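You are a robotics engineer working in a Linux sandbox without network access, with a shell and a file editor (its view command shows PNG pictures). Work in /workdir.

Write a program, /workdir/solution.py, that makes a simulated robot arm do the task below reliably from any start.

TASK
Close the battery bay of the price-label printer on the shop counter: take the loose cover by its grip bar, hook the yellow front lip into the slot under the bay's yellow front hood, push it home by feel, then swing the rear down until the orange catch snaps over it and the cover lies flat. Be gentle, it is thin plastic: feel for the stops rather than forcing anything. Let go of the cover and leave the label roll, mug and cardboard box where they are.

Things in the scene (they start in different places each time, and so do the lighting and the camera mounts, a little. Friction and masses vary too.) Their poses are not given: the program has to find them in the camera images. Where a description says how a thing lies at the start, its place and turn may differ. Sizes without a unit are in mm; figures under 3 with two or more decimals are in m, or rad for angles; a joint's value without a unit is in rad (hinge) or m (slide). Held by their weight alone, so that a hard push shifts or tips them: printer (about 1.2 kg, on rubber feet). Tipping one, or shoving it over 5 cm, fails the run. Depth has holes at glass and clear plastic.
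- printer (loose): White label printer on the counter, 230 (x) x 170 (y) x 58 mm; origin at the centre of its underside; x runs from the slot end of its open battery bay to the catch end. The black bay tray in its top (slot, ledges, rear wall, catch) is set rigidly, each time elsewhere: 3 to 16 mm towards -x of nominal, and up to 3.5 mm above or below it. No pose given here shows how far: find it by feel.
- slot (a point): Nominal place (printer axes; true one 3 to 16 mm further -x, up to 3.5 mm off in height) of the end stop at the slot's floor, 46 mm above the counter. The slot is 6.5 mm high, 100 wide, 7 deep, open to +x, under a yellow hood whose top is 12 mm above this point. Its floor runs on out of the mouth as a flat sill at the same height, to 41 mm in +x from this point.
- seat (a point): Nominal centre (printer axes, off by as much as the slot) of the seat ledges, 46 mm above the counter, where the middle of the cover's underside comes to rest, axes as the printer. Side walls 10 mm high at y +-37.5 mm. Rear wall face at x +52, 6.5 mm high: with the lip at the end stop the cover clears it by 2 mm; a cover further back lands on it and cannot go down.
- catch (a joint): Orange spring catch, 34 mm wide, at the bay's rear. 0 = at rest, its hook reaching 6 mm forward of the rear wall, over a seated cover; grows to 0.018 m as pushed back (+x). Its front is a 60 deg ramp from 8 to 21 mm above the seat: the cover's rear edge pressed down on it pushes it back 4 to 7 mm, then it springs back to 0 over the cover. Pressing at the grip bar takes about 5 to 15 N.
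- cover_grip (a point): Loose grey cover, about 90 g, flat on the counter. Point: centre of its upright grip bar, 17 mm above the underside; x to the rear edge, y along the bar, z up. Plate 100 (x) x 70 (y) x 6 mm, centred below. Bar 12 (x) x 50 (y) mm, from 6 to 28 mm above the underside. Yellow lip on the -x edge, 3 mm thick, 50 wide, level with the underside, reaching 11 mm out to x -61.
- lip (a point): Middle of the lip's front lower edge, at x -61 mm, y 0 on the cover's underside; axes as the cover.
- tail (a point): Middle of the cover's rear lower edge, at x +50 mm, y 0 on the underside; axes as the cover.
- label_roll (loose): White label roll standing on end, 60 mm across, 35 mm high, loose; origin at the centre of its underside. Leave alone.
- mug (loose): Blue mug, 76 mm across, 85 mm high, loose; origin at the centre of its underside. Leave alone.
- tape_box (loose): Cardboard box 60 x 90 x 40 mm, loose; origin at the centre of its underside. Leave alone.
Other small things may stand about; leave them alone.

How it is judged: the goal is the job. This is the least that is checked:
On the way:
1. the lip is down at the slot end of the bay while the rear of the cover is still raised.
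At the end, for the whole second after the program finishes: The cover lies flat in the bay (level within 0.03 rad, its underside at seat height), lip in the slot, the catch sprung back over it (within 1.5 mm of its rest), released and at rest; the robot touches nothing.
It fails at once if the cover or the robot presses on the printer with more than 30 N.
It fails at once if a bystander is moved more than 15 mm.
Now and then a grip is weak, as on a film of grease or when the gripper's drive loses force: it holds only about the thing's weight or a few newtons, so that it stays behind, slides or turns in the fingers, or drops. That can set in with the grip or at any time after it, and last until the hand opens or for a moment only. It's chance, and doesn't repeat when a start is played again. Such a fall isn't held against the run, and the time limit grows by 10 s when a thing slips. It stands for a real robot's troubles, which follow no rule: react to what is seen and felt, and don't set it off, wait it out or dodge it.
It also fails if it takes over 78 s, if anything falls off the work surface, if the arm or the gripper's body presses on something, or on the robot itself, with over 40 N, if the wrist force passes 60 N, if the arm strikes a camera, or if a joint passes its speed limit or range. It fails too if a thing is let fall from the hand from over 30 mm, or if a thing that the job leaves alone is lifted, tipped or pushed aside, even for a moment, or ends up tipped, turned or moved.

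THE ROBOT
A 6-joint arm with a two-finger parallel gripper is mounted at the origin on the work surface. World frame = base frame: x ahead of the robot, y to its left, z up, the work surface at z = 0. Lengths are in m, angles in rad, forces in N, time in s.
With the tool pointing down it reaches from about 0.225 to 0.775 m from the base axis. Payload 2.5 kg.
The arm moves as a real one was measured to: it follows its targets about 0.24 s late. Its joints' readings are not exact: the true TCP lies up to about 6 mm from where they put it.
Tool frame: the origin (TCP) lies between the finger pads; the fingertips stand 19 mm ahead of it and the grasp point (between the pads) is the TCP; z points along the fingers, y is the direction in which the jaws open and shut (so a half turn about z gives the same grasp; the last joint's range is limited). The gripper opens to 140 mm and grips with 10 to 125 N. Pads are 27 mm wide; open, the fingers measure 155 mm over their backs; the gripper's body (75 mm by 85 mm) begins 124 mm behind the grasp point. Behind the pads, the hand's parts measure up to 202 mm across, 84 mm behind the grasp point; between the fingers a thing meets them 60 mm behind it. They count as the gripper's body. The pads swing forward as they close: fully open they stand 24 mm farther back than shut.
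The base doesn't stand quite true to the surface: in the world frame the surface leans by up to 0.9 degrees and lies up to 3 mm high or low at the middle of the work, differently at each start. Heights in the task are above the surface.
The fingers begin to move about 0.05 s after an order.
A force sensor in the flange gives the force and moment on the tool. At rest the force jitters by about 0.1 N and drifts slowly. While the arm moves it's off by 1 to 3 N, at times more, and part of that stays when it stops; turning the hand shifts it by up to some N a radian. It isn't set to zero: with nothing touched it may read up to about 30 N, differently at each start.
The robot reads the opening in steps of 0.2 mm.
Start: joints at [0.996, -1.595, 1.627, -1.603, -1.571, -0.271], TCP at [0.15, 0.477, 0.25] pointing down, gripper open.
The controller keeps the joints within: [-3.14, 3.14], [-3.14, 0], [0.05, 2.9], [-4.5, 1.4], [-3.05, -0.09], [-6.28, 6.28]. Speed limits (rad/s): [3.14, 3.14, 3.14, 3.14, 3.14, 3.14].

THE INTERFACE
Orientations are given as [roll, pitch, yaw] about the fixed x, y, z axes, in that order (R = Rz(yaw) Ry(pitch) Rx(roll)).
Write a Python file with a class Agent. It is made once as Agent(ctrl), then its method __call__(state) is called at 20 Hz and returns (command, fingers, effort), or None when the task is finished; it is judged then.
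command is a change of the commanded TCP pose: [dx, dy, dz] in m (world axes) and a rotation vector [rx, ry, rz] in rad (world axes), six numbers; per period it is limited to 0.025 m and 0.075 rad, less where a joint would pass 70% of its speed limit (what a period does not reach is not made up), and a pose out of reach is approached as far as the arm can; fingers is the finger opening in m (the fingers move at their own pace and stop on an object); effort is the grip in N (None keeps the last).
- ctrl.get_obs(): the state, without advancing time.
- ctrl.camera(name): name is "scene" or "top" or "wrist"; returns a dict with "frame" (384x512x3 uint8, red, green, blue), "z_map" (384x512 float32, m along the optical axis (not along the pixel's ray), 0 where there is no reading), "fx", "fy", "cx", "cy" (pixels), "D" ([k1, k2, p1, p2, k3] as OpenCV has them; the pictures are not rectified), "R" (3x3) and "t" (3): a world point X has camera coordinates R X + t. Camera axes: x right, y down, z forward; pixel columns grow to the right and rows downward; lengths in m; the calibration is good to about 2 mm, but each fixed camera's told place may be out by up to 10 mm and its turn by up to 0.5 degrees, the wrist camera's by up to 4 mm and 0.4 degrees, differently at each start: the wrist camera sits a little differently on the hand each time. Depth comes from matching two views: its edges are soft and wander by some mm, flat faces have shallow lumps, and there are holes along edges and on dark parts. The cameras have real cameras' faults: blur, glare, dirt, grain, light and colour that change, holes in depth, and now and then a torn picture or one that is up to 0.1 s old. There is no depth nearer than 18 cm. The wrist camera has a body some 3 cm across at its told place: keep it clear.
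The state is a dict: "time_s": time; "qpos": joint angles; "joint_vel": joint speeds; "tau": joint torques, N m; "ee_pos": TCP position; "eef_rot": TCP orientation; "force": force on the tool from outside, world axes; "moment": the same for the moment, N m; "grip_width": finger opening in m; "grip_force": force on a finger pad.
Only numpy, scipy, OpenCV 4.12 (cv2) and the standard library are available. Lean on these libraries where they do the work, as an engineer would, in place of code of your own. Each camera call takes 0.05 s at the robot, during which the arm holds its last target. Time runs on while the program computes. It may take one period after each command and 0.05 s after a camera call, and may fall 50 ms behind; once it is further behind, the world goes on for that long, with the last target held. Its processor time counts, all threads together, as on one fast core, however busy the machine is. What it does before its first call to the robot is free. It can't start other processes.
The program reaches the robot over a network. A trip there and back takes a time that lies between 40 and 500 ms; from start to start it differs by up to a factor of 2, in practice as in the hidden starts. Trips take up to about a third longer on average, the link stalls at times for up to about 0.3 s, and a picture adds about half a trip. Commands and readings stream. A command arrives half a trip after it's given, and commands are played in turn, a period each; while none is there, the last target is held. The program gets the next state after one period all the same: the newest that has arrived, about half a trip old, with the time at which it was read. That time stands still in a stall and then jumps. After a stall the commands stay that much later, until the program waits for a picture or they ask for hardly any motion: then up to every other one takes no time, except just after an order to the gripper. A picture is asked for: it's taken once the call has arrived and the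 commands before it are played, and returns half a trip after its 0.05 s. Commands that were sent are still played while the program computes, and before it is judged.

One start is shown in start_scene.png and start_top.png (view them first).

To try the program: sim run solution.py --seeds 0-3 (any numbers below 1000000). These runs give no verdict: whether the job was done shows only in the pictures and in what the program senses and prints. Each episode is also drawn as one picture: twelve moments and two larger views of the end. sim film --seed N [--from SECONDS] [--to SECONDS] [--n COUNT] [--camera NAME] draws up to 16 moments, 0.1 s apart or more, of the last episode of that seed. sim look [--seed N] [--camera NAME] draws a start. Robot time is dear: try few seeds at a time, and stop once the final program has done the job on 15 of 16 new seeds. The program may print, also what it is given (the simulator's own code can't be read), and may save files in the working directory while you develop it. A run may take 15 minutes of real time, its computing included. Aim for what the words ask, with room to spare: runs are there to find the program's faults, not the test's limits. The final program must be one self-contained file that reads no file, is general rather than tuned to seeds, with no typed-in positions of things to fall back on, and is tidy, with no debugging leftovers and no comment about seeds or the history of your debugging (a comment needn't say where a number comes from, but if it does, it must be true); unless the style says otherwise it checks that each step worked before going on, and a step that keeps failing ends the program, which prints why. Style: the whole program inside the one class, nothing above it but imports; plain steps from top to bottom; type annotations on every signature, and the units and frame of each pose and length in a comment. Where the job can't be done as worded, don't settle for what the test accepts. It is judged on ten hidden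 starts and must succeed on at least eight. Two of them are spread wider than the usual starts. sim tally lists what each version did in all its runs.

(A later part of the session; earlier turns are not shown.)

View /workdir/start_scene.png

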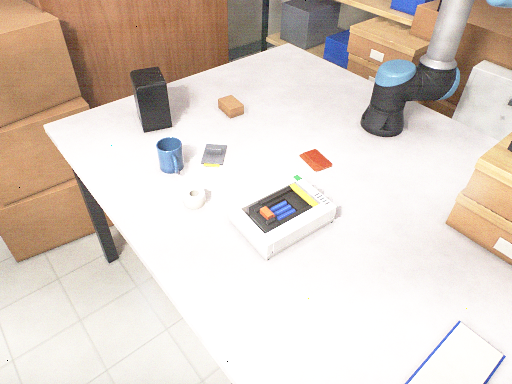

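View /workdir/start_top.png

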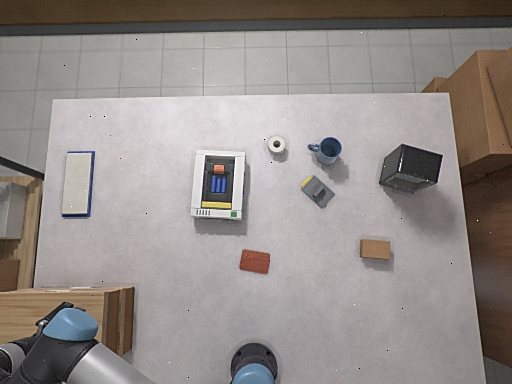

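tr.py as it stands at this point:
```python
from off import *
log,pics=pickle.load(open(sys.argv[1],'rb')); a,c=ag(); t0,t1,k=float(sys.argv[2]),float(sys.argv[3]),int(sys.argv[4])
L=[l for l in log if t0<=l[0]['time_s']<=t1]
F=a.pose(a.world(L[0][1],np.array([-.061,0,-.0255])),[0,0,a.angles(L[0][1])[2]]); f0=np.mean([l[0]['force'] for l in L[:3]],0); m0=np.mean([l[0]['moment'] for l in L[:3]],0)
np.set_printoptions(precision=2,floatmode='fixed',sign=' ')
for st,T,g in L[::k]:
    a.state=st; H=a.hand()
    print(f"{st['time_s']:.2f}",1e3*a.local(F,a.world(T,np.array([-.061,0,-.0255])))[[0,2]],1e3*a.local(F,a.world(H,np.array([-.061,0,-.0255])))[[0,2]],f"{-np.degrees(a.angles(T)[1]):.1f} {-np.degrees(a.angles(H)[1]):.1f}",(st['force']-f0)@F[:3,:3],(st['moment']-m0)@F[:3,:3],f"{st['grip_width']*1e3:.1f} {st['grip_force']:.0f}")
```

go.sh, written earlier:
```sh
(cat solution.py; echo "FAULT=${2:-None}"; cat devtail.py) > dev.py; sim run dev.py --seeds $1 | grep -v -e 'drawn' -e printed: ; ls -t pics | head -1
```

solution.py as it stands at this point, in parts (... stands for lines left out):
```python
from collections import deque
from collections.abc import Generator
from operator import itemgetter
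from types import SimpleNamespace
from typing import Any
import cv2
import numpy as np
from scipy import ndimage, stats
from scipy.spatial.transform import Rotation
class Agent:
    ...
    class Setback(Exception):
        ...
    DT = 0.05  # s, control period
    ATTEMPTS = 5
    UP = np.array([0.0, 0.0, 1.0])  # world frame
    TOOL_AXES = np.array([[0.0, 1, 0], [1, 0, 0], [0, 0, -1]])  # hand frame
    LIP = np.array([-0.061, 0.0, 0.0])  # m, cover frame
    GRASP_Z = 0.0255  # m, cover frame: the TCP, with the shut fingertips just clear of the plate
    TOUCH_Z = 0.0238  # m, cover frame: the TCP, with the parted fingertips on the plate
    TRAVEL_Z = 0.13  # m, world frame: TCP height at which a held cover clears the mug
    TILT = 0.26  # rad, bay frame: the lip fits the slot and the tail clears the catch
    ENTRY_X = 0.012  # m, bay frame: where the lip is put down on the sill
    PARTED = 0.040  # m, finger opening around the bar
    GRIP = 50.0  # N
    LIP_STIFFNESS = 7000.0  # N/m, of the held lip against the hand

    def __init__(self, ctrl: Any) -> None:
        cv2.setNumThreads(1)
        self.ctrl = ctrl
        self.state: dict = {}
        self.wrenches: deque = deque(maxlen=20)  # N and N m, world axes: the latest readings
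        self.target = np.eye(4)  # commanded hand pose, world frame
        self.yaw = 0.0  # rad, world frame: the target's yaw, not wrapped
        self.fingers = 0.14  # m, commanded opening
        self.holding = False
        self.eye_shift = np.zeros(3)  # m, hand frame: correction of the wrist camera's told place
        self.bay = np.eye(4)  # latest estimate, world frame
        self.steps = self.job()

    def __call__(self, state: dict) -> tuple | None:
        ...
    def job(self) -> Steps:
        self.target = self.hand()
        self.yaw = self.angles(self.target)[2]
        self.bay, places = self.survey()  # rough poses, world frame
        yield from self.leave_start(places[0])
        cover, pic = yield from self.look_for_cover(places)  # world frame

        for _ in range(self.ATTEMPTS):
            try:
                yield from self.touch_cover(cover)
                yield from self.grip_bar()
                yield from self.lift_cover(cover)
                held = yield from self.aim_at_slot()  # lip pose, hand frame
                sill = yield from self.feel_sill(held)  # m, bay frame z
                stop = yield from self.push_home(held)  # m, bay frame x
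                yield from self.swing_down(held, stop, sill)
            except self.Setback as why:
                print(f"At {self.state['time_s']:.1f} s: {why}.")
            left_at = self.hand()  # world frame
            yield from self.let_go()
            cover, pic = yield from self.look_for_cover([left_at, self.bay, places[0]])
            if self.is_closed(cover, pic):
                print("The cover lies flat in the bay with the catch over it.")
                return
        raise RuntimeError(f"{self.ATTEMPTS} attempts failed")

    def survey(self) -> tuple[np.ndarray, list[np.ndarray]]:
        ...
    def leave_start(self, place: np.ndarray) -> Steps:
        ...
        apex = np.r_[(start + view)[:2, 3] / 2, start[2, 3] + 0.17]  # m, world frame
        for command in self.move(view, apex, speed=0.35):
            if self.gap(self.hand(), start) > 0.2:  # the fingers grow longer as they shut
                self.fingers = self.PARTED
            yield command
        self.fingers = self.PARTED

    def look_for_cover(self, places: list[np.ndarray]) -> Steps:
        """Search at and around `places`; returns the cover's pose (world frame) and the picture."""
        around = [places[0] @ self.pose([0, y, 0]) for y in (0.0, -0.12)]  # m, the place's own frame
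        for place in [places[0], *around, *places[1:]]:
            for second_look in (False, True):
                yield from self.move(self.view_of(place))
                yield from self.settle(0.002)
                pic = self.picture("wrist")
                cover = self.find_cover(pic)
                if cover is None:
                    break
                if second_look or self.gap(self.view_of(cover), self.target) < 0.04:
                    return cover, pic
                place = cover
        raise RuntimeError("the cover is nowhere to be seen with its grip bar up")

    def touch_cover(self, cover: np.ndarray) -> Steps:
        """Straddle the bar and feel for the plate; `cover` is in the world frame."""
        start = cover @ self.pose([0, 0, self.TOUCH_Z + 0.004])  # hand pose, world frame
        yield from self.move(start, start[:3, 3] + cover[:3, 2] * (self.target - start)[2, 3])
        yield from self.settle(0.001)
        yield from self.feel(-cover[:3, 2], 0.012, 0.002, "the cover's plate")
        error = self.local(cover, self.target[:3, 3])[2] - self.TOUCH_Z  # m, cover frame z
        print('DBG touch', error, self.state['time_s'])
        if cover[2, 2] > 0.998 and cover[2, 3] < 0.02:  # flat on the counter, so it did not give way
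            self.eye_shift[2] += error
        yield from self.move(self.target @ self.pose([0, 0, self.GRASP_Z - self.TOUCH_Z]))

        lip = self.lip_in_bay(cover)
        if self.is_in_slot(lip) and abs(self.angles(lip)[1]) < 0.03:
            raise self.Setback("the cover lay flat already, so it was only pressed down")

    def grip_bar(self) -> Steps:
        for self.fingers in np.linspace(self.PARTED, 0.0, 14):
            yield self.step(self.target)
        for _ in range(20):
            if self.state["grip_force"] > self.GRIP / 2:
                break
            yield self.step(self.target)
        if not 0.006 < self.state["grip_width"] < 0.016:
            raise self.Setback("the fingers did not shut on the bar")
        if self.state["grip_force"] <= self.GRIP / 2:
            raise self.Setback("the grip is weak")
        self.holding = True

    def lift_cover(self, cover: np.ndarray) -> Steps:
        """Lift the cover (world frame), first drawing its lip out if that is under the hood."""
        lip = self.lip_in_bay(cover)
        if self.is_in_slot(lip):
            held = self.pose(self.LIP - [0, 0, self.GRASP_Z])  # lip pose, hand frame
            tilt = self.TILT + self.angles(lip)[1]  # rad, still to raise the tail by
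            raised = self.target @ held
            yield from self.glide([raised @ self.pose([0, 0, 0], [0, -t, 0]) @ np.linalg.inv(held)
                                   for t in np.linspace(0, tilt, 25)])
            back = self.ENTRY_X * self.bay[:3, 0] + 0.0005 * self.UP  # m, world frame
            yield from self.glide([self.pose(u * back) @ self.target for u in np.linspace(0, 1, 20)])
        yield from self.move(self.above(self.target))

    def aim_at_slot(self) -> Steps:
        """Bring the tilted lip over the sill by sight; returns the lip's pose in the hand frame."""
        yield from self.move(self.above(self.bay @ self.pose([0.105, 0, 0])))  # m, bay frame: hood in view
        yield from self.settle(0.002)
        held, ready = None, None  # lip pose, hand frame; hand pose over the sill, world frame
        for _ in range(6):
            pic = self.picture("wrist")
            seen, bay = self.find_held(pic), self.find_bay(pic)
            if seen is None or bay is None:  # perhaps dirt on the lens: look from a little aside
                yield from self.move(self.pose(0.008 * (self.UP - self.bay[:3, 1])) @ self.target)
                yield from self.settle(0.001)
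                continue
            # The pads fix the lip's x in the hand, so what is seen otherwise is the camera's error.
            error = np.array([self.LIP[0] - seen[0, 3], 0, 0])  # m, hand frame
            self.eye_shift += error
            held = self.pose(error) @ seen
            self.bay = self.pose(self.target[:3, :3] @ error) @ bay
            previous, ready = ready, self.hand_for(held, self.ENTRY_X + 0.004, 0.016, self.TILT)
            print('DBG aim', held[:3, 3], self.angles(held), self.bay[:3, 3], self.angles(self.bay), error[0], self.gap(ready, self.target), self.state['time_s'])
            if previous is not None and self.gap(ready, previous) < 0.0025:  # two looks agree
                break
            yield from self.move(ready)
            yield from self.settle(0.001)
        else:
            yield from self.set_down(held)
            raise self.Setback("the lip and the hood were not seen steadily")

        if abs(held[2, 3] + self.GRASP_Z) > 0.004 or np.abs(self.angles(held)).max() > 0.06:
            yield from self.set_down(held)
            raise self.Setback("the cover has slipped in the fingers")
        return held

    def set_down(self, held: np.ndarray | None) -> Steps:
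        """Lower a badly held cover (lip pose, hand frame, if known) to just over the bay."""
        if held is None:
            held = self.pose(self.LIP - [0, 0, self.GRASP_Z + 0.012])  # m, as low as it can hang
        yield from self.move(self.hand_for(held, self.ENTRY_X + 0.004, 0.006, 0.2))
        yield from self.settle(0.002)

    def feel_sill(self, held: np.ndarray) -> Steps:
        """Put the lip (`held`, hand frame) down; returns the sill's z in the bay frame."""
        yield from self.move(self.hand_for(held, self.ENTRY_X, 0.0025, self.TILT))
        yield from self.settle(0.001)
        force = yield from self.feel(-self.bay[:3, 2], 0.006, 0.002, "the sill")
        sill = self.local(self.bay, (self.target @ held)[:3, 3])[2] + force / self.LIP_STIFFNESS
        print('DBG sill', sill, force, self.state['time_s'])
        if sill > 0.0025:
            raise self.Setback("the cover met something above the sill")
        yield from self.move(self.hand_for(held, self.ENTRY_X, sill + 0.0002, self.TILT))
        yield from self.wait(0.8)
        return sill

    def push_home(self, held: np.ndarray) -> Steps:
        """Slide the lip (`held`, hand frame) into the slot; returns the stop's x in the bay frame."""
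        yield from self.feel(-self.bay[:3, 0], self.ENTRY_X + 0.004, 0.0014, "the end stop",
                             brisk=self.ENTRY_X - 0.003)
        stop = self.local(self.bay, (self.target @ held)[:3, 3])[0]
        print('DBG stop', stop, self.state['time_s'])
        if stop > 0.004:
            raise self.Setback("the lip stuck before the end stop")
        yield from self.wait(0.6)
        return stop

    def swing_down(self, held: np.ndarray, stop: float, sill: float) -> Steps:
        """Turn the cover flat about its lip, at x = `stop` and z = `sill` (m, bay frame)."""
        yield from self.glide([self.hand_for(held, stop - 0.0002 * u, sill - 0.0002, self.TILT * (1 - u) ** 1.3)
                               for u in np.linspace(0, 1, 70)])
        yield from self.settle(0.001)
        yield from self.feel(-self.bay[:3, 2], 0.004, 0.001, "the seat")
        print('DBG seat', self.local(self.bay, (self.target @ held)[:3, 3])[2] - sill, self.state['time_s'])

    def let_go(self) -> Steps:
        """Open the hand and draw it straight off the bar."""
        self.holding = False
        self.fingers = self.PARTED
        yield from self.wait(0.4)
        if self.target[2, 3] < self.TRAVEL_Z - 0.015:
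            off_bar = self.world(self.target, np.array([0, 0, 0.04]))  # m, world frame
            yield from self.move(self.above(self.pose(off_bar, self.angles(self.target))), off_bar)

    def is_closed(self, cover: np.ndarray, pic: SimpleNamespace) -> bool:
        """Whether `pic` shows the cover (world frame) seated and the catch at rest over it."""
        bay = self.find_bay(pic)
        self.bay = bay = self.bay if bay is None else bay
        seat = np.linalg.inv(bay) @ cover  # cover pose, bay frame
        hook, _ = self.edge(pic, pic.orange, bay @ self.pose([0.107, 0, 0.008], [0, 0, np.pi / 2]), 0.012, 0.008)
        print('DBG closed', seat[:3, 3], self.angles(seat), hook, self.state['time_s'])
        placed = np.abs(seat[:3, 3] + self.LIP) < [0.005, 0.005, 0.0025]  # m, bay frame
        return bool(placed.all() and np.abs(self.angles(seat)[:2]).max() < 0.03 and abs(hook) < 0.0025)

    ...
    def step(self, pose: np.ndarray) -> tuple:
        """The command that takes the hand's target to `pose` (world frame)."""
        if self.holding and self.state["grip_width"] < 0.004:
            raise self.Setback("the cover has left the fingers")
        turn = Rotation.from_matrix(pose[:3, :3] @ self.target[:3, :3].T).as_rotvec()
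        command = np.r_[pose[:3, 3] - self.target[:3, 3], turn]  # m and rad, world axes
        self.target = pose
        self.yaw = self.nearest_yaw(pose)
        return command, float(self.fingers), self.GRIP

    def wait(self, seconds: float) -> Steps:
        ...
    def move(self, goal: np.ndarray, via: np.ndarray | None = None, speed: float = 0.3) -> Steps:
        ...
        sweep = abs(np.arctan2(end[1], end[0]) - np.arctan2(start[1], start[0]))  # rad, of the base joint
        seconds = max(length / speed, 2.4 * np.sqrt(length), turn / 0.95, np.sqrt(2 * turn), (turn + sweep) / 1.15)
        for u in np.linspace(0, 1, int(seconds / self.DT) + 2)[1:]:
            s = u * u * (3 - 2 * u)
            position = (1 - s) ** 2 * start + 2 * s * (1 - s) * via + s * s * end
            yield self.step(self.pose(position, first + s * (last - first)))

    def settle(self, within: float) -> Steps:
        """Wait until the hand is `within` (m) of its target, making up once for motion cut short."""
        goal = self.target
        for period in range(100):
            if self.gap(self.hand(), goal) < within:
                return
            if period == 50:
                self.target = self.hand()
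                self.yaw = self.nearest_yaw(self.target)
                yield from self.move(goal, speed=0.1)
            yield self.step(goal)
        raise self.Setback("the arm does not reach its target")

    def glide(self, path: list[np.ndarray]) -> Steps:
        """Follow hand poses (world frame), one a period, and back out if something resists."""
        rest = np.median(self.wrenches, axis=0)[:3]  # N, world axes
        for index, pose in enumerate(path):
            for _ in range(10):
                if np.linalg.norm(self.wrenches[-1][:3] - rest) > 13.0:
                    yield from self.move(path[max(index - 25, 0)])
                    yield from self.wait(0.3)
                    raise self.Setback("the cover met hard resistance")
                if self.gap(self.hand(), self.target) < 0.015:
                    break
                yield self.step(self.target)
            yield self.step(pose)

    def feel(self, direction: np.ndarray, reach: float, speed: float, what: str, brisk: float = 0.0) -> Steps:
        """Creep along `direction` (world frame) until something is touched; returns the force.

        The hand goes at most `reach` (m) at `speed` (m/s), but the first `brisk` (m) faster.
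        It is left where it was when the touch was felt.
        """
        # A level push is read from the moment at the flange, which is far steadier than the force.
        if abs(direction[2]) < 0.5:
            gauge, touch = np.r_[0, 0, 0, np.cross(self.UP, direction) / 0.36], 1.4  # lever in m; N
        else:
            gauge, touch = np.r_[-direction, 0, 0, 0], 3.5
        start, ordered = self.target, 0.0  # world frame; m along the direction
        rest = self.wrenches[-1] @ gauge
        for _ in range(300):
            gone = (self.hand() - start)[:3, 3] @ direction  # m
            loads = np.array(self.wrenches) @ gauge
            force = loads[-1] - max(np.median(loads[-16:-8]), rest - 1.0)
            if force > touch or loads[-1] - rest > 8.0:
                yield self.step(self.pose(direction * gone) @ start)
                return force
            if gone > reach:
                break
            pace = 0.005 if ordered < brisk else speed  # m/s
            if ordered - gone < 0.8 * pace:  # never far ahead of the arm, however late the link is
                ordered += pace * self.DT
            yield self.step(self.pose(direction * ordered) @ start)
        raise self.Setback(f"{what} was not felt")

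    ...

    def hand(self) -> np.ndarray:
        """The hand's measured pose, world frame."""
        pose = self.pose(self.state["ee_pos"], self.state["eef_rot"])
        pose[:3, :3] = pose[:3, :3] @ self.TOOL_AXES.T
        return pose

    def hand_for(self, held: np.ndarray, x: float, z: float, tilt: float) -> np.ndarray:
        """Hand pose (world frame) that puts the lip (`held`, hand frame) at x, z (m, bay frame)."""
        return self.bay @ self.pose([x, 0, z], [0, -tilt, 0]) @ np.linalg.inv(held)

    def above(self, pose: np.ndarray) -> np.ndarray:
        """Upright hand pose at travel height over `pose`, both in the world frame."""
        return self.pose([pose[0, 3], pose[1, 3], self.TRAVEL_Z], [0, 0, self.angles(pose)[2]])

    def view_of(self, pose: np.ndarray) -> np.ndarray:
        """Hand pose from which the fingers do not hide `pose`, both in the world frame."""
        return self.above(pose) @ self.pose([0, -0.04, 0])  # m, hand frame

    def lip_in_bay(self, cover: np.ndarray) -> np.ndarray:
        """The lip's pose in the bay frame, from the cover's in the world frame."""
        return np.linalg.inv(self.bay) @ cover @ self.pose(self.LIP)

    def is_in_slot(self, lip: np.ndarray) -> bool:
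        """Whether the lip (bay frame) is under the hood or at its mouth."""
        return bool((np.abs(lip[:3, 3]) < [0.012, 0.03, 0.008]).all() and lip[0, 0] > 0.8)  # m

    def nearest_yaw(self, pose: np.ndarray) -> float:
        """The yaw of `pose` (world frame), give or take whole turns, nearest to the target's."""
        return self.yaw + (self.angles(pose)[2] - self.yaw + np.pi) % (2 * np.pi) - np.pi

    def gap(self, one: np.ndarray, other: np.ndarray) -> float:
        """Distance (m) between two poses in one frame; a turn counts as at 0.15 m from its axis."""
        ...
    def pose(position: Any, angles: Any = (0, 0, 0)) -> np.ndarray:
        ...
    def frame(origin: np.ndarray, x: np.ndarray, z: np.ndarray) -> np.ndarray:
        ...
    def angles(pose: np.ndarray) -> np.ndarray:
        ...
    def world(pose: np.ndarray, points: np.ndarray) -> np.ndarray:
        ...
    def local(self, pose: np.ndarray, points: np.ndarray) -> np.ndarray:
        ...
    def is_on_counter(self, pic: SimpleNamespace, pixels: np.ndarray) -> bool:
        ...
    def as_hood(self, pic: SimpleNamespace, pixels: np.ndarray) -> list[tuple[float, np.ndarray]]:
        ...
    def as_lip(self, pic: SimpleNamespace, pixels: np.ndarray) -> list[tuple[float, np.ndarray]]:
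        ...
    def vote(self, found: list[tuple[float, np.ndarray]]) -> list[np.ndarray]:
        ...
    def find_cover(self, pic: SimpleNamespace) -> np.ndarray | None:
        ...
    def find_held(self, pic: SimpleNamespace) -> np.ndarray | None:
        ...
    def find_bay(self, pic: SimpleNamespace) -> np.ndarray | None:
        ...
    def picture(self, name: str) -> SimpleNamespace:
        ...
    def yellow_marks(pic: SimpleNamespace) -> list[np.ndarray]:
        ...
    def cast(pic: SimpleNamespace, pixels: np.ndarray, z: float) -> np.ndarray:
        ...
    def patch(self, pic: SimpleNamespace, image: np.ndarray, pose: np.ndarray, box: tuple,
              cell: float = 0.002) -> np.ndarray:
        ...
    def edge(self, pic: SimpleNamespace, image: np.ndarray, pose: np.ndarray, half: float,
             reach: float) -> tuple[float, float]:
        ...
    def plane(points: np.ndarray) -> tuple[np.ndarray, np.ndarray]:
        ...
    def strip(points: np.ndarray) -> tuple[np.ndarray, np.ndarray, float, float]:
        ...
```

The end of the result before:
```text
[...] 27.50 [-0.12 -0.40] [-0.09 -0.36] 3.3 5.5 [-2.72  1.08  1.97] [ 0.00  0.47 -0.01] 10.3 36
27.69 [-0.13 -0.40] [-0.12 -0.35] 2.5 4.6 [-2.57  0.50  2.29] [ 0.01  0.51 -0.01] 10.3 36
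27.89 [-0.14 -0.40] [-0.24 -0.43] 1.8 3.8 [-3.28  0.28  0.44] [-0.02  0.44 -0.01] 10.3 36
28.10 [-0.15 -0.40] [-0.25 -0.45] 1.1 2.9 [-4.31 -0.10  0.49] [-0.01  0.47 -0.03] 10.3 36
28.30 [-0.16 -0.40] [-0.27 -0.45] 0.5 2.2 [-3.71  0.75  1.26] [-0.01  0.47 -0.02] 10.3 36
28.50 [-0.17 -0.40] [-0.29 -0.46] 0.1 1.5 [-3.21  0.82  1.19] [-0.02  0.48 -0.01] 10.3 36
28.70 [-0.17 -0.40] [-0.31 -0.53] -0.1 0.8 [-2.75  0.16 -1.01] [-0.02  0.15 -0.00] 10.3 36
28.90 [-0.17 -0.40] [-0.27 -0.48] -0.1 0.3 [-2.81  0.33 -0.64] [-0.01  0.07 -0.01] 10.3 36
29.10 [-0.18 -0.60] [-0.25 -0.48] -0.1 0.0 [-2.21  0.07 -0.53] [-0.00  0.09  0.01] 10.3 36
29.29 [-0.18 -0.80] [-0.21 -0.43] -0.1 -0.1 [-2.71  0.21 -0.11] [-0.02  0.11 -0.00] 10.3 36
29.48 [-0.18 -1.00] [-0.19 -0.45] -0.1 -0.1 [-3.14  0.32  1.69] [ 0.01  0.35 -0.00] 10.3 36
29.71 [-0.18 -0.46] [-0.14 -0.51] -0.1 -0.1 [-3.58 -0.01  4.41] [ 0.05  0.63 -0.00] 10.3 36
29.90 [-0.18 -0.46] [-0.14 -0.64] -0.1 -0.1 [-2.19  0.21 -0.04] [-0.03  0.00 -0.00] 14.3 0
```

```bash
cd /workdir; python3 - <<'E'
s=open('solution.py').read()
def R(a,b):
    global s
    assert s.count(a)==1,a
    s=s.replace(a,b)
def B(a,z,b):
    global s
    s=s[:s.index(a)]+b+s[s.index(z):]
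R("""        self.holding = False
        self.eye_shift""","""        self.holding = False  # the fingers are shut on the bar
        self.carrying = False  # the held cover is in the air and not yet aimed at the slot
        self.held = np.eye(4)  # lip pose, hand frame
        self.eye_shift""")
R("""                held = yield from self.aim_at_slot()  # lip pose, hand frame
                sill = yield from self.feel_sill(held)  # m, bay frame z
                stop = yield from self.push_home(held)  # m, bay frame x
                yield from self.swing_down(held, stop, sill)
""","""                yield from self.aim_at_slot()
                sill = yield from self.feel_sill()  # m, bay frame z
                stop = yield from self.push_home(sill)  # m, bay frame x
                yield from self.swing_down(stop, sill)
""")
R("""            left_at = self.hand()  # world frame
            yield from self.let_go()
""","""            left_at = yield from self.let_go()  # hand pose, world frame
""")
B("    def look_for_cover(","    def touch_cover(",'''    def look_for_cover(self, places: list[np.ndarray]) -> Steps:
        """Search at `places` until two pictures agree; returns the cover's pose (world frame) and one."""
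        aside = places[0] @ self.pose([0, -0.12, 0])  # m, the place's own frame: what the hand hid
        for place in [places[0], places[0], aside, *places[1:]]:
            previous = None  # cover pose, world frame
            for _ in range(4):
                yield from self.move(self.view_of(place))
                yield from self.settle(0.002)
                pic = self.picture("wrist")
                cover = self.find_cover(pic)
                if cover is None:
                    break
                if previous is not None and self.gap(cover, previous) < 0.008:
                    return cover, pic
                if self.gap(self.view_of(cover), self.target) > 0.04:
                    place = cover
                previous = cover
        raise RuntimeError("the cover is nowhere to be seen with its grip bar up")

''')
B("    def lift_cover(","    def is_closed(",'''    def lift_cover(self, cover: np.ndarray) -> Steps:
        """Lift the cover (world frame), first drawing its lip out if that is under the hood."""
        lip = self.lip_in_bay(cover)
        if self.is_in_slot(lip):
            pivot = self.target @ self.held  # lip pose, world frame
            yield from self.glide([pivot @ self.pose([0, 0, 0], [0, -tilt, 0]) @ np.linalg.inv(self.held)
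                                   for tilt in np.linspace(0, self.TILT + self.angles(lip)[1], 35)])
            back = self.ENTRY_X * self.bay[:3, 0] + 0.0005 * self.UP  # m, world frame
            yield from self.glide([self.pose(u * back) @ self.target for u in np.linspace(0, 1, 25)])
        self.carrying = True
        self.held = self.pose([0, 0, -0.012]) @ self.held  # m: until it is seen, as low as it can hang
        yield from self.move(self.above(self.target))

    def aim_at_slot(self) -> Steps:
        """Bring the tilted lip over the sill, measuring lip and hood in the same picture."""
        yield from self.move(self.above(self.bay @ self.pose([0.1, 0, 0])))  # m, bay frame: hood in view
        yield from self.settle(0.002)
        ready = None  # hand pose over the sill, world frame
        for _ in range(6):
            pic = self.picture("wrist")
            held, bay = self.find_held(pic), self.find_bay(pic)
            if held is None or bay is None:  # perhaps dirt on the lens: look from a little aside
                yield from self.move(self.pose(0.008 * (self.UP - self.bay[:3, 1])) @ self.target)
                yield from self.settle(0.001)
                continue
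            # The pads fix the lip's x in the hand, so what is seen otherwise is the camera's error.
            error = np.array([self.LIP[0] - held[0, 3], 0, 0])  # m, hand frame
            self.eye_shift += error
            self.held = self.pose(error) @ held
            self.bay = self.pose(self.target[:3, :3] @ error) @ bay
            previous, ready = ready, self.hand_for(self.ENTRY_X + 0.004, 0.016, self.TILT)
            print('DBG aim', self.held[:3, 3], self.angles(self.held), self.bay[:3, 3], self.angles(self.bay), error[0], self.gap(ready, self.target), self.state['time_s'])
            if previous is not None and self.gap(ready, previous) < 0.0025:  # two looks agree
                break
            yield from self.move(ready)
            yield from self.settle(0.001)
        else:
            raise self.Setback("the lip and the hood were not seen steadily")

        if abs(self.held[2, 3] + self.GRASP_Z) > 0.004 or np.abs(self.angles(self.held)).max() > 0.06:
            raise self.Setback("the cover has slipped in the fingers")
        if self.state["grip_force"] < self.WEAK_GRIP:
            raise self.Setback("the grip is weak")
        self.carrying = False

    def feel_sill(self) -> Steps:
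        """Put the lip down on the sill; returns the sill's z (m, bay frame)."""
        yield from self.move(self.hand_for(self.ENTRY_X, 0.0025, self.TILT))
        yield from self.settle(0.001)
        force = yield from self.feel(-self.bay[:3, 2], 0.006, 0.002, "the sill")
        sill = self.held_lip()[2] + force / self.LIP_STIFFNESS
        print('DBG sill', sill, force, self.state['time_s'])
        if sill > 0.0025:
            raise self.Setback("the cover met something above the sill")
        return sill

    def push_home(self, sill: float) -> Steps:
        """Slide the lip along the sill (z) into the slot; returns the end stop's x (m, bay frame)."""
        yield from self.move(self.hand_for(self.ENTRY_X, sill + 0.0002, self.TILT))
        yield from self.wait(0.8)
        yield from self.feel(-self.bay[:3, 0], self.ENTRY_X + 0.004, 0.0014, "the end stop",
                             brisk=self.ENTRY_X - 0.003)
        stop = self.held_lip()[0]
        print('DBG stop', stop, self.state['time_s'])
        if stop > 0.004:
            raise self.Setback("the lip stuck before the end stop")
        yield from self.wait(0.6)
        return stop

    def swing_down(self, stop: float, sill: float) -> Steps:
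        """Turn the cover flat about its lip, kept lightly on x = `stop`, z = `sill` (m, bay frame)."""
        yield from self.glide([self.hand_for(stop - 0.0002 * u, sill - 0.0002, self.TILT * (1 - u))
                               for u in np.linspace(0, 1, 110)])
        yield from self.settle(0.001)
        yield from self.feel(-self.bay[:3, 2], 0.004, 0.001, "the seat")
        print('DBG seat', self.held_lip()[2] - sill, self.state['time_s'])

    def let_go(self) -> Steps:
        """Open the hand and draw it off the bar; returns the hand's pose at release (world frame)."""
        self.holding = False
        if self.carrying and self.state["grip_width"] > self.EMPTY:  # set it down in the bay first
            yield from self.move(self.hand_for(self.ENTRY_X + 0.004, 0.006, 0.2), speed=0.1)
            yield from self.settle(0.002)
        self.carrying = False
        left_at = self.hand()
        self.fingers = self.PARTED
        yield from self.wait(0.4)
        if self.target[2, 3] < self.TRAVEL_Z - 0.015:
            off_bar = self.target @ self.pose([0, 0, 0.04])  # hand pose, world frame
            yield from self.move(self.above(off_bar), off_bar[:3, 3])
        return left_at

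''')
R("""            if self.state["grip_force"] > self.GRIP / 2:""","""            if self.state["grip_force"] > self.WEAK_GRIP:""")
R("""        if not 0.006 < self.state["grip_width"] < 0.016:""","""        yield from self.wait(0.1)
        if not self.EMPTY < self.state["grip_width"] < 0.016:""")
R("""        if self.state["grip_force"] <= self.GRIP / 2:
            raise self.Setback("the grip is weak")
        self.holding = True
""","""        if self.state["grip_force"] < self.WEAK_GRIP:
            raise self.Setback("the grip is weak")
        self.holding = True
        self.held = self.pose(self.LIP - [0, 0, self.GRASP_Z])
""")
R("""    GRIP = 50.0  # N
""","""    EMPTY = 0.005  # m, finger opening below which nothing is held
    GRIP = 50.0  # N
    WEAK_GRIP = 20.0  # N
""")
R("""        if self.holding and self.state["grip_width"] < 0.004:
            raise self.Setback("the cover has left the fingers")
""","""        if self.holding and self.state["grip_width"] < self.EMPTY:
            raise self.Setback("the cover has left the fingers")
        if self.holding and not self.carrying and self.state["grip_force"] < self.WEAK_GRIP:
            raise self.Setback("the grip gave way")
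""")
B("    def glide(","    def feel(",'''    def glide(self, path: list[np.ndarray]) -> Steps:
        """Follow hand poses (world frame), one a period at most, and stop if something resists."""
        rest = np.median(self.wrenches, axis=0)[:3]  # N, world axes
        for pose in path:
            for _ in range(10):
                load = self.wrenches[-1][:3] - rest  # N, world axes
                if abs(load[2]) > 10.0 or np.linalg.norm(load) > 14.0:
                    yield self.step(self.hand())
                    raise self.Setback("the cover met hard resistance")
                if self.gap(self.hand(), self.target) < 0.009:
                    break
                yield self.step(self.target)
            yield self.step(pose)

''')
B("    def hand_for(","    def above(",'''    def hand_for(self, x: float, z: float, tilt: float) -> np.ndarray:
        """Hand pose (world frame) that puts the held lip at x, z (m, bay frame), the tail up by `tilt`."""
        return self.bay @ self.pose([x, 0, z], [0, -tilt, 0]) @ np.linalg.inv(self.held)

    def held_lip(self) -> np.ndarray:
        """Where the hand's target puts the held lip (m, bay frame)."""
        return self.local(self.bay, (self.target @ self.held)[:3, 3])

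''')
open('solution.py','w').write(s)
E
sh go.sh 14 "('swing_down',5,6,0.02)"; sh go.sh 15 "('aim_at_slot',26,6,0.02)"; sh go.sh 16 "('feel_sill',8,8,0.016)"
```

```text
seed 14: ran (53.33 s)
  peaks (forces smoothed over 0.04 s; joint_speed as a share of its limit): {'wrist_N': 9.75, 'joint_speed': 0.56}
    DBG touch -0.0007952600042704164 10.0583
    DBG aim [-0.061  -0.0018 -0.0256] [0.0086 0.0023 0.    ] [0.4864 0.1733 0.0476] [-0.0147 -0.0097  0.2703] -0.0003631805577602454 0.04096282625606073 15.0167
    DBG aim [-0.061  -0.0012 -0.0254] [0.0071 0.0036 0.    ] [0.4867 0.1737 0.0482] [-0.0143 -0.0102  0.2739] 0.00011465671573646086 0.0007073817266029782 16.6083
    At 18.9 s: the grip gave way.
    DBG closed [0.0721 0.0008 0.0125] [ 0.0007 -0.2008 -0.0064] 0.0003711222548850079 21.425
    DBG touch 0.0002054600284238095 25.5167
    DBG aim [-0.061  -0.0004 -0.0255] [-0.0035  0.0008 -0.    ] [0.4871 0.1733 0.0473] [-0.0138 -0.0106  0.2718] 0.0002669381343802235 0.04073379647224487 28.0667
    DBG aim [-0.061  -0.0005 -0.0255] [-0.0027  0.0003 -0.    ] [0.4867 0.1735 0.0479] [-0.0152 -0.0097  0.2733] -0.0003330265462206383 0.0006808261206048381 29.675
    DBG sill -0.00014163735494911124 4.048834210869882 32.9667
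    DBG stop -0.00021820490941537596 38.7667
    INJECT ('swing_down', 5, 6, 0.02) 39.5667 [0.5363 0.1885 0.0887]
    At 39.8 s: the grip gave way.
    DBG closed [ 0.0612 -0.0003  0.0062] [-0.001  -0.1006 -0.028 ] -0.004808000000000002 42.3167
    DBG touch -0.003413818209308042 48.1917
    At 49.3 s: the grip gave way.
    DBG closed [0.0613 0.0005 0.0001] [ 0.0017  0.0006 -0.0091] -8.799999999999984e-05 51.6583
    The cover lies flat in the bay with the catch over it.
    d/r_2171187.pkl
1 run
film_20_14.png
seed 15: ran (54.25 s)
  peaks (forces smoothed over 0.04 s; joint_speed as a share of its limit): {'wrist_N': 12.18, 'joint_speed': 0.59}
    DBG touch -0.002773829674967518 11.7667
    INJECT ('aim_at_slot', 26, 6, 0.02) 14.8333 [ 0.5513 -0.2184  0.1299]
    At 15.6 s: the cover has left the fingers.
    DBG closed [ 0.196  -0.3222 -0.0464] [-0.0113 -0.0037  1.6888] 0.0011674019607843139 21.9417
    DBG touch 0.0002514793083193412 26.5083
    DBG aim [-0.061   0.0001 -0.0251] [-0.0049  0.0031 -0.    ] [0.4544 0.24   0.0469] [ 0.0003 -0.0058 -0.2645] 0.004124404105847246 0.04035741610269348 31.025
    DBG aim [-0.061   0.0005 -0.0251] [-0.0056  0.0025 -0.    ] [0.4551 0.2405 0.0477] [ 0.0024 -0.0063 -0.2581] 0.0002626500918401775 0.0011633713135985751 32.8083
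    DBG sill -0.00028452332921335836 3.9884152757068443 36.3833
    DBG stop -0.0003654326062866864 42.4
    DBG seat -0.0004916131860487352 49.8417
    DBG closed [0.0615 0.0003 0.0001] [ 0.0024 -0.0002  0.0027] -1.5999999999999982e-05 52.4167
    The cover lies flat in the bay with the catch over it.
    d/r_2172258.pkl
1 run
film_21_15.png
seed 16: ran (50.43 s)
  peaks (forces smoothed over 0.04 s; joint_speed as a share of its limit): {'wrist_N': 11.22, 'joint_speed': 0.56}
    DBG touch -0.0033697817820222513 10.75
    DBG aim [-0.061  -0.0013 -0.0257] [ 0.0026 -0.0016 -0.    ] [0.4009 0.1962 0.0465] [-0.0141 -0.0097 -0.0643] 0.0006287176693380858 0.04040330590802798 14.6583
    DBG aim [-0.061  -0.001  -0.0255] [ 0.0005 -0.0005 -0.    ] [0.4012 0.1967 0.0472] [-0.0135 -0.0096 -0.065 ] -0.00010652025400031961 0.000619320248609813 16.4333
    INJECT ('feel_sill', 8, 8, 0.016) 17.2083 [0.4687 0.1941 0.1034]
    At 17.6 s: the grip gave way.
    DBG closed [0.0731 0.0014 0.0127] [-0.0005 -0.2042  0.0011] -0.0013503885339319623 20.2667
    DBG touch 0.00021582908995555067 24.5167
    DBG aim [-0.061  -0.0012 -0.0258] [ 0.0012 -0.0022 -0.    ] [0.4009 0.1959 0.0464] [-0.0135 -0.0089 -0.0662] 8.419452371349889e-05 0.041515547217143484 27.2833
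    DBG aim [-0.061  -0.0007 -0.0257] [-0.0027 -0.0022  0.    ] [0.4012 0.1968 0.0471] [-0.0137 -0.0091 -0.0658] -5.614949045340545e-05 0.0007714791112192179 29.0583
    DBG sill -0.00021424187117202308 3.746129712965814 32.5833
    DBG stop -6.0652488627965795e-05 38.4333
    DBG seat -0.0006180761215429071 46.0083
    DBG closed [0.0617 0.0015 0.0001] [ 0.0004  0.0008 -0.0129] 0.0005440000000000004 48.6083
    The cover lies flat in the bay with the catch over it.
    d/r_2173368.pkl
1 run
film_22_16.png
```

```bash
cd /workdir; python3 tr.py d/r_2171187.pkl 48.6 49.9 2;python3 tr.py d/r_2171187.pkl 18.3 19.6 2; python3 - <<'E'
s=open('solution.py').read()
def R(a,b):
    global s
    assert s.count(a)==1,a
    s=s.replace(a,b)
def B(a,z,b):
    global s
    s=s[:s.index(a)]+b+s[s.index(z):]
B("        for _ in range(self.ATTEMPTS):","            except self.Setback as why:",'''        pressed = False
        for _ in range(self.ATTEMPTS):
            try:
                # After a setback the cover may be hooked already. One that lies flat is never pulled at.
                pressed = self.is_hooked(cover, 0.03 if pressed else self.TILT)
                if pressed:
                    yield from self.press_down(cover)
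                else:
                    yield from self.straddle_bar(cover)
                    yield from self.grip_bar()
                    yield from self.lift_cover(cover)
                    yield from self.aim_at_slot()
                    sill = yield from self.feel_sill()  # m, bay frame z
                    stop = yield from self.push_home(sill)  # m, bay frame x
                    yield from self.swing_down(stop, sill)
''')
B("    def touch_cover(","    def grip_bar(",'''    def straddle_bar(self, cover: np.ndarray) -> Steps:
        """Put the fingertips beside the bar, just clear of the plate; `cover` is in the world frame."""
        if self.is_under_hood(cover):  # by sight alone, since a touch could latch it
            yield from self.descend(cover @ self.pose([0, 0, self.GRASP_Z + 0.001]))
            return
        yield from self.descend(cover @ self.pose([0, 0, self.TOUCH_Z + 0.004]))
        yield from self.feel(-cover[:3, 2], "the cover's plate", reach=0.012, speed=0.002, touch=3.5)
        error = self.local(cover, self.target[:3, 3])[2] - self.TOUCH_Z  # m, cover frame z
        print('DBG touch', error, self.state['time_s'])
        if cover[2, 2] > 0.998 and cover[2, 3] < 0.02:  # flat on the counter, so it did not give way
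            self.eye_shift[2] += error
        yield from self.move(self.target @ self.pose([0, 0, self.GRASP_Z - self.TOUCH_Z]))

''')
R("""        lip = self.lip_in_bay(cover)
        if self.is_in_slot(lip):
            pivot""","""        if self.is_under_hood(cover):
            lip = self.lip_in_bay(cover)
            pivot""")
R("""-self.bay[:3, 2], 0.006, 0.002, "the sill")""","""-self.bay[:3, 2], "the sill", reach=0.006, speed=0.002, touch=3.5)""")
R("""-self.bay[:3, 0], self.ENTRY_X + 0.004, 0.0014, "the end stop",""","""-self.bay[:3, 0], "the end stop", reach=self.ENTRY_X + 0.004, speed=0.0014, touch=1.4,""")
R("""-self.bay[:3, 2], 0.004, 0.001, "the seat")""","""-self.bay[:3, 2], "the seat", reach=0.004, speed=0.001, touch=3.5)""")
R("""    def let_go(""",'''    def press_down(self, cover: np.ndarray) -> Steps:
        """Press a hooked cover (world frame) past the catch with the fingertips beside its bar."""
        x, y, z = self.local(self.bay, cover[:3, 3])  # m, bay frame
        rise = 1.5 * max(z, 0) + 0.003  # m above the seat: clears the plate under the rear finger
        yield from self.descend(self.bay @ self.pose([x, y, self.TOUCH_Z + rise]))
        yield from self.feel(-self.bay[:3, 2], "the seat", reach=rise + 0.003, speed=0.0018, touch=7.0)

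    def let_go(''')
R("""    def settle(""",'''    def descend(self, goal: np.ndarray) -> Steps:
        """Come down to the hand pose `goal` (world frame) along the fingers, and settle there."""
        yield from self.move(goal, goal[:3, 3] + goal[:3, 2] * (self.target - goal)[2, 3])
        yield from self.settle(0.001)

    def settle(''')
B("    def feel(","        start, ordered",'''    def feel(self, direction: np.ndarray, what: str, reach: float, speed: float, touch: float,
             brisk: float = 0.0) -> Steps:
        """Creep along `direction` (world frame) until the force rises by `touch` (N); returns the rise.

        The hand goes at most `reach` (m) at `speed` (m/s), but the first `brisk` (m) faster.
        It is left where it was when the touch was felt.
        """
        if abs(direction[2]) < 0.5:  # read from the moment, which is far steadier than the force
            gauge = np.r_[0, 0, 0, np.cross(self.UP, direction) / self.SENSOR_Z]
        else:
            gauge = np.r_[-direction, 0, 0, 0]
''')
R("loads[-1] - rest > 8.0","loads[-1] - rest > touch + 4.5")
R("""    LIP_STIFFNESS =""","""    SENSOR_Z = 0.36  # m, from the held lip up to the force sensor
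    LIP_STIFFNESS =""")
B("    def is_in_slot(","    def nearest_yaw(",'''    def is_under_hood(self, cover: np.ndarray) -> bool:
        """Whether the lip of the cover (world frame) is in the slot or at its mouth."""
        lip = self.lip_in_bay(cover)
        return bool((np.abs(lip[:3, 3]) < [0.010, 0.03, 0.008]).all() and lip[0, 0] > 0.8)  # m

    def is_hooked(self, cover: np.ndarray, tilt: float) -> bool:
        """Whether the cover (world frame) is square to the end stop, its tail up by `tilt` at most."""
        lip = self.lip_in_bay(cover)
        placed = np.abs(lip[:3, 3]) < [0.004, 0.006, 0.003]  # m, bay frame
        return bool(placed.all() and (np.abs(self.angles(lip)) < [0.05, tilt, 0.08]).all())

''')
open('solution.py','w').write(s)
E
sh go.sh 17 "('swing_down',5,6,0.02)"; sh go.sh 18 "('push_home',60,6,0.02)"; sh go.sh 19 "('aim_at_slot',30,6,0.02)"
```

```text
48.60 [ 0.00  0.00] [ 0.16 -1.24] 6.3 6.3 [-0.19 -0.08 -0.10] [ 0.00 -0.00 -0.00] 37.7 0
48.70 [ 0.00  0.00] [ 0.09 -0.64] 6.3 6.3 [ 0.35  0.05  0.34] [ 0.00  0.01  0.00] 31.5 0
48.80 [ 0.00  0.00] [ 0.06 -0.30] 6.3 6.3 [ 0.19 -0.06  0.15] [-0.00 -0.00 -0.00] 25.3 0
48.89 [ 0.00  0.00] [ 0.02 -0.15] 6.3 6.3 [ 0.02  0.21  0.06] [-0.01 -0.00 -0.00] 19.8 0
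48.99 [ 0.00  0.00] [ 0.23 -0.00] 6.3 6.4 [ 9.05  0.31  1.93] [-0.02 -2.90  0.10] 13.8 5
49.10 [ 0.00  0.00] [ 0.80  0.53] 6.3 6.5 [ 4.14 -1.79  3.49] [-0.59 -0.84  0.27] 10.1 49
49.19 [ 0.00  0.00] [ 0.76  0.54] 6.6 6.5 [ 4.93 -0.95  3.91] [-0.42 -0.91  0.28] 10.1 49
49.30 [ 0.00  0.00] [ 0.69  0.44] 6.9 6.4 [ 4.30 -0.32  1.37] [-0.33 -1.13  0.15] 12.2 18
49.40 [ 0.00  0.00] [ 0.68  0.43] 6.9 6.4 [ 4.19 -0.23  1.46] [-0.33 -1.12  0.14] 12.4 17
49.48 [ 0.00  0.00] [ 0.69  0.42] 6.9 6.5 [ 4.60 -0.49  1.37] [-0.34 -1.15  0.14] 12.4 17
49.60 [ 0.00  0.00] [ 0.09  0.06] 6.9 6.6 [-0.24  0.10 -0.60] [ 0.01  0.02 -0.00] 28.4 0
49.70 [-0.26  1.69] [-0.01 -0.01] 6.7 6.7 [-0.18 -0.21 -0.51] [ 0.00  0.01 -0.00] 39.9 0
49.80 [-1.98 12.86] [-0.01 -0.01] 5.8 6.8 [ 0.09  0.05 -0.67] [ 0.00  0.00  0.00] 40.1 0
49.90 [-4.34 28.86] [-0.01 -0.00] 4.3 6.8 [ 0.03  0.06 -0.84] [ 0.01  0.00  0.00] 40.1 0
18.32 [ 0.00  0.00] [-0.10  0.82] 15.7 15.7 [-0.04  0.20 -0.01] [ 0.00  0.00 -0.00] 9.6 50
18.43 [ 0.00 -0.20] [-0.09  0.62] 15.7 15.7 [ 0.05 -0.09  0.02] [-0.00  0.01  0.00] 9.6 50
18.52 [ 0.00 -0.40] [-0.09  0.42] 15.7 15.7 [ 0.62 -0.18  0.23] [-0.00  0.01  0.00] 9.6 50
18.62 [ 0.01 -0.60] [-0.10  0.22] 15.7 15.7 [ 0.93  0.04 -0.04] [ 0.01  0.00  0.01] 9.6 50
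18.72 [ 0.01 -0.80] [-0.09  0.04] 15.7 15.7 [-0.00 -0.34  0.09] [ 0.00  0.01  0.01] 9.6 50
18.82 [ 0.01 -1.00] [-0.09 -0.17] 15.7 15.7 [ 0.54  0.03  0.02] [-0.00  0.01  0.01] 9.6 50
18.93 [ 0.01 -1.10] [-0.08 -0.37] 15.7 15.7 [ 0.68 -0.27  0.23] [ 0.00  0.01  0.01] 11.2 15
19.02 [ 0.01 -1.10] [-0.09 -0.57] 15.7 15.7 [ 0.26 -0.19  0.14] [-0.00  0.01  0.00] 11.4 15
19.12 [ 0.01 -1.10] [-0.08 -0.78] 15.7 15.7 [ 0.37 -0.45 -0.03] [-0.00 -0.00  0.00] 11.4 14
19.23 [ 0.01 -1.10] [-0.01 -0.89] 15.7 15.7 [ 0.52  0.04  0.87] [-0.00 -0.07  0.01] 27.3 0
19.32 [-0.41  0.06] [ 0.01 -0.99] 15.5 15.7 [ 1.04  0.10  1.20] [-0.01 -0.06  0.00] 39.9 0
19.43 [-3.27  8.01] [ 0.01 -1.05] 14.1 15.7 [ 0.39  0.16  1.34] [-0.00 -0.07  0.01] 40.1 0
19.52 [-7.65 20.20] [ 0.01 -1.08] 11.6 15.7 [ 0.65  0.32  1.17] [-0.01 -0.06  0.00] 40.1 0
seed 17: ran (46.57 s, 0.05 s of it while the program computed)
  peaks (forces smoothed over 0.04 s; joint_speed as a share of its limit): {'wrist_N': 16.29, 'joint_speed': 0.63}
    DBG touch -0.004170188349908108 11.9917
    DBG aim [-0.061   0.0004 -0.0263] [-0.0004 -0.0017  0.    ] [0.48   0.234  0.0515] [ 0.0076 -0.0154 -0.0516] 0.00033078111380596686 0.041063191834693126 16.8333
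    DBG aim [-0.061   0.0009 -0.0262] [-0.0014  0.0004 -0.    ] [0.4809 0.2343 0.0521] [ 0.0075 -0.0144 -0.0548] 0.0005164049870041154 0.0011670302822463488 18.6833
    DBG sill -8.945884776420177e-05 4.087017801026736 22.3083
    DBG stop -8.378412306070393e-05 28.1583
    INJECT ('swing_down', 5, 6, 0.02) 28.9583 [0.5323 0.2301 0.0939]
    At 29.4 s: the grip gave way.
    DBG closed [0.0617 0.0009 0.0068] [ 0.0023 -0.1093 -0.0119] -0.003960000000000003 32.1917
    DBG closed [ 0.0619 -0.      0.0001] [0.0025 0.0011 0.0052] 0.000288000000000001 44.6083
    The cover lies flat in the bay with the catch over it.
    d/r_2175214.pkl
1 run
film_23_17.png
seed 18: ran (41.18 s, 0.09 s of it while the program computed)
  peaks (forces smoothed over 0.04 s; joint_speed as a share of its limit): {'wrist_N': 13.09, 'joint_speed': 0.39}
    DBG touch -0.0021195758609659776 10.1167
    DBG aim [-0.061   0.0025 -0.0252] [0.0007 0.0032 0.    ] [0.5862 0.1598 0.0526] [ 0.0019 -0.0212 -0.2492] -8.469390452509051e-05 0.04266250957497304 14.0667
    DBG aim [-0.061   0.003  -0.0251] [0.002  0.0031 0.    ] [0.5878 0.1594 0.0536] [-0.0008 -0.0211 -0.2313] 0.00037219089215317913 0.002687721848644089 15.7917
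    DBG aim [-0.061   0.0033 -0.0253] [0.0025 0.0015 0.    ] [0.5879 0.1594 0.0536] [ 0.0013 -0.021  -0.2332] 9.781137398073847e-05 0.0005277147713753401 16.75
    DBG sill -0.00034357036983645537 3.5474924992314065 20.2667
    INJECT ('push_home', 60, 6, 0.02) 23.2083 [0.6411 0.1434 0.0948]
    At 23.5 s: the grip gave way.
    DBG closed [ 0.0618 -0.0016  0.0078] [-0.0032 -0.1244  0.0217] -0.004840000000000002 26.175
    DBG closed [ 0.0621 -0.0004  0.0002] [-0.0019 -0.0011  0.0133] -4.799999999999984e-05 39.3583
    The cover lies flat in the bay with the catch over it.
    d/r_2176208.pkl
1 run
film_24_18.png
seed 19: ran (46.89 s)
  peaks (forces smoothed over 0.04 s; joint_speed as a share of its limit): {'wrist_N': 10.08, 'joint_speed': 0.58}
    DBG touch -0.0009873844356135114 9.775
    INJECT ('aim_at_slot', 30, 6, 0.02) 13.0333 [ 0.6229 -0.0638  0.13  ]
    At 13.7 s: the cover has left the fingers.
    DBG closed [ 0.1256 -0.0548  0.0126] [ 0.0582 -0.0102  0.2141] 0.004270660648338121 17.2583
    DBG touch -4.496518096561847e-05 21.55
    DBG aim [-0.061  -0.0016 -0.0259] [-0.0067 -0.0004  0.    ] [0.5005 0.1183 0.0506] [ 0.0062 -0.0146 -0.2517] 0.002119329543711579 0.041174521561030915 24.2917
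    DBG aim [-0.061  -0.0008 -0.0258] [-0.0043  0.0002 -0.    ] [0.501  0.1184 0.0511] [ 0.0084 -0.0145 -0.2534] 0.000170131461596168 0.0010808105265882903 26.0917
    DBG sill -2.062414780983849e-05 4.412903983055433 29.5083
    DBG stop 3.505264862824209e-05 35.1583
    DBG seat -0.0006196441585741208 42.6583
    DBG closed [0.0619 0.0002 0.0001] [-0.0027  0.0018  0.014 ] 0.0003600000000000009 45.15
    The cover lies flat in the bay with the catch over it.
    d/r_2177274.pkl
1 run
film_25_19.png
```

```bash
cd /workdir; (cat solution.py; echo "FAULT=('swing_down',5,6,0.02)"; cat devtail.py; echo "    def is_hooked(s,c,t): return False") > dev.py; sim run dev.py --seeds 20 | grep -v aim
(cat solution.py; echo "FAULT=1"; cat devtail.py; cat <<'E'
    def _inject(s, r):
        if s._n or (s.carrying and s.local(s.bay, s.hand()[:3,3])[1] > -0.16): s._n += 1
        if s._n == 1: print('INJECT', s.state['time_s'])
        return (r[0], .02, 10.) if 0 < s._n < 7 else r
E
) > dev.py; sim run dev.py --seeds 21-22 | grep -v aim
```

```text
seed 20: stopped at 88.00 s: out of time (88.0 s)
  peaks (forces smoothed over 0.04 s; joint_speed as a share of its limit): {'wrist_N': 15.37, 'joint_speed': 0.57}
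  printed:
    DBG touch -0.0011562978082404682 10.1667
    DBG sill -0.0010672723261483516 3.8784825299572674 20.3833
    At 20.8 s: the grip gave way.
    DBG closed [ 0.0727 -0.0005  0.0126] [ 0.0054 -0.2022 -0.0053] -0.00020900130184117537 23.6083
    DBG touch 6.075488079953367e-05 28.1167
    At 30.1 s: the cover has left the fingers.
    DBG closed [ 0.0777 -0.0001  0.0133] [ 0.0001 -0.2141  0.0214] -0.00025196030977734843 32.1917
    DBG touch 3.453543569037487e-05 36.6917
    DBG sill -0.0002849149821705214 3.632649518120016 45.0167
    DBG stop -0.00032182516139489525 51.0167
    INJECT ('swing_down', 5, 6, 0.02) 51.8 [0.5974 0.0648 0.0873]
    At 52.2 s: the grip gave way.
    DBG closed [0.062  0.0004 0.0074] [-0.0001 -0.1195  0.0112] -0.004456000000000002 54.9833
    At 58.0 s: the grip gave way.
    DBG closed [ 0.0623 -0.0006  0.008 ] [ 0.0027 -0.1261  0.0005] -0.003944000000000002 60.5833
    DBG sill -0.00027806849673148865 3.642640986884438 73.8167
    DBG stop -0.00039347617660978607 79.8667
    DBG seat -0.0005259337769913594 87.4833
seed 20 drawn, picture: /workdir/pics/film_26_20.png
1 run
seed 21: ran (46.54 s, 0.23 s of it while the program computed)
  peaks (forces smoothed over 0.04 s; joint_speed as a share of its limit): {'wrist_N': 9.76, 'joint_speed': 0.4}
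  printed:
    DBG touch -0.0017142190660775734 10.6333
    INJECT 13.925
    At 14.6 s: the cover has left the fingers.
    DBG closed [ 0.1012 -0.0563  0.0077] [ 0.12    0.0419 -0.146 ] 0.004069487179487179 17.5333
    DBG touch 0.000109244920995899 21.6667
    DBG sill 0.00012751256127827026 4.4528497158304114 29.2333
    DBG stop -0.00013968664927410668 34.9833
    DBG seat -0.0005898681047622687 42.425
    DBG closed [ 0.0615  0.0006 -0.    ] [0.0048 0.0016 0.0057] 6.776263578034404e-20 44.8417
    The cover lies flat in the bay with the catch over it.
    d/r_2180600.pkl
seed 22: ran (45.87 s, 0.36 s of it while the program computed)
  peaks (forces smoothed over 0.04 s; joint_speed as a share of its limit): {'wrist_N': 12.57, 'joint_speed': 0.5}
  printed:
    DBG touch 0.0018043431385126006 8.8917
    INJECT 11.55
    At 12.3 s: the cover has left the fingers.
    DBG closed [ 0.0786 -0.0608  0.0078] [ 0.1426 -0.0134  0.1152] 0.005253008257963034 15.4417
    DBG touch -0.0005323973963671652 20.1417
    DBG sill 1.40629158385245e-05 3.8803457492235394 28.3083
    DBG stop 5.579537826083669e-05 34.0167
    DBG seat -0.000410629165941561 41.4
    DBG closed [0.061  0.0008 0.0001] [ 0.0001 -0.0007 -0.008 ] 0.0008880000000000008 44.025
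    The cover lies flat in the bay with the catch over it.
    d/r_2180440.pkl
seed 21 drawn, picture: /workdir/pics/film_28_21.png
seed 22 drawn, picture: /workdir/pics/film_28_22.png
2 run
```

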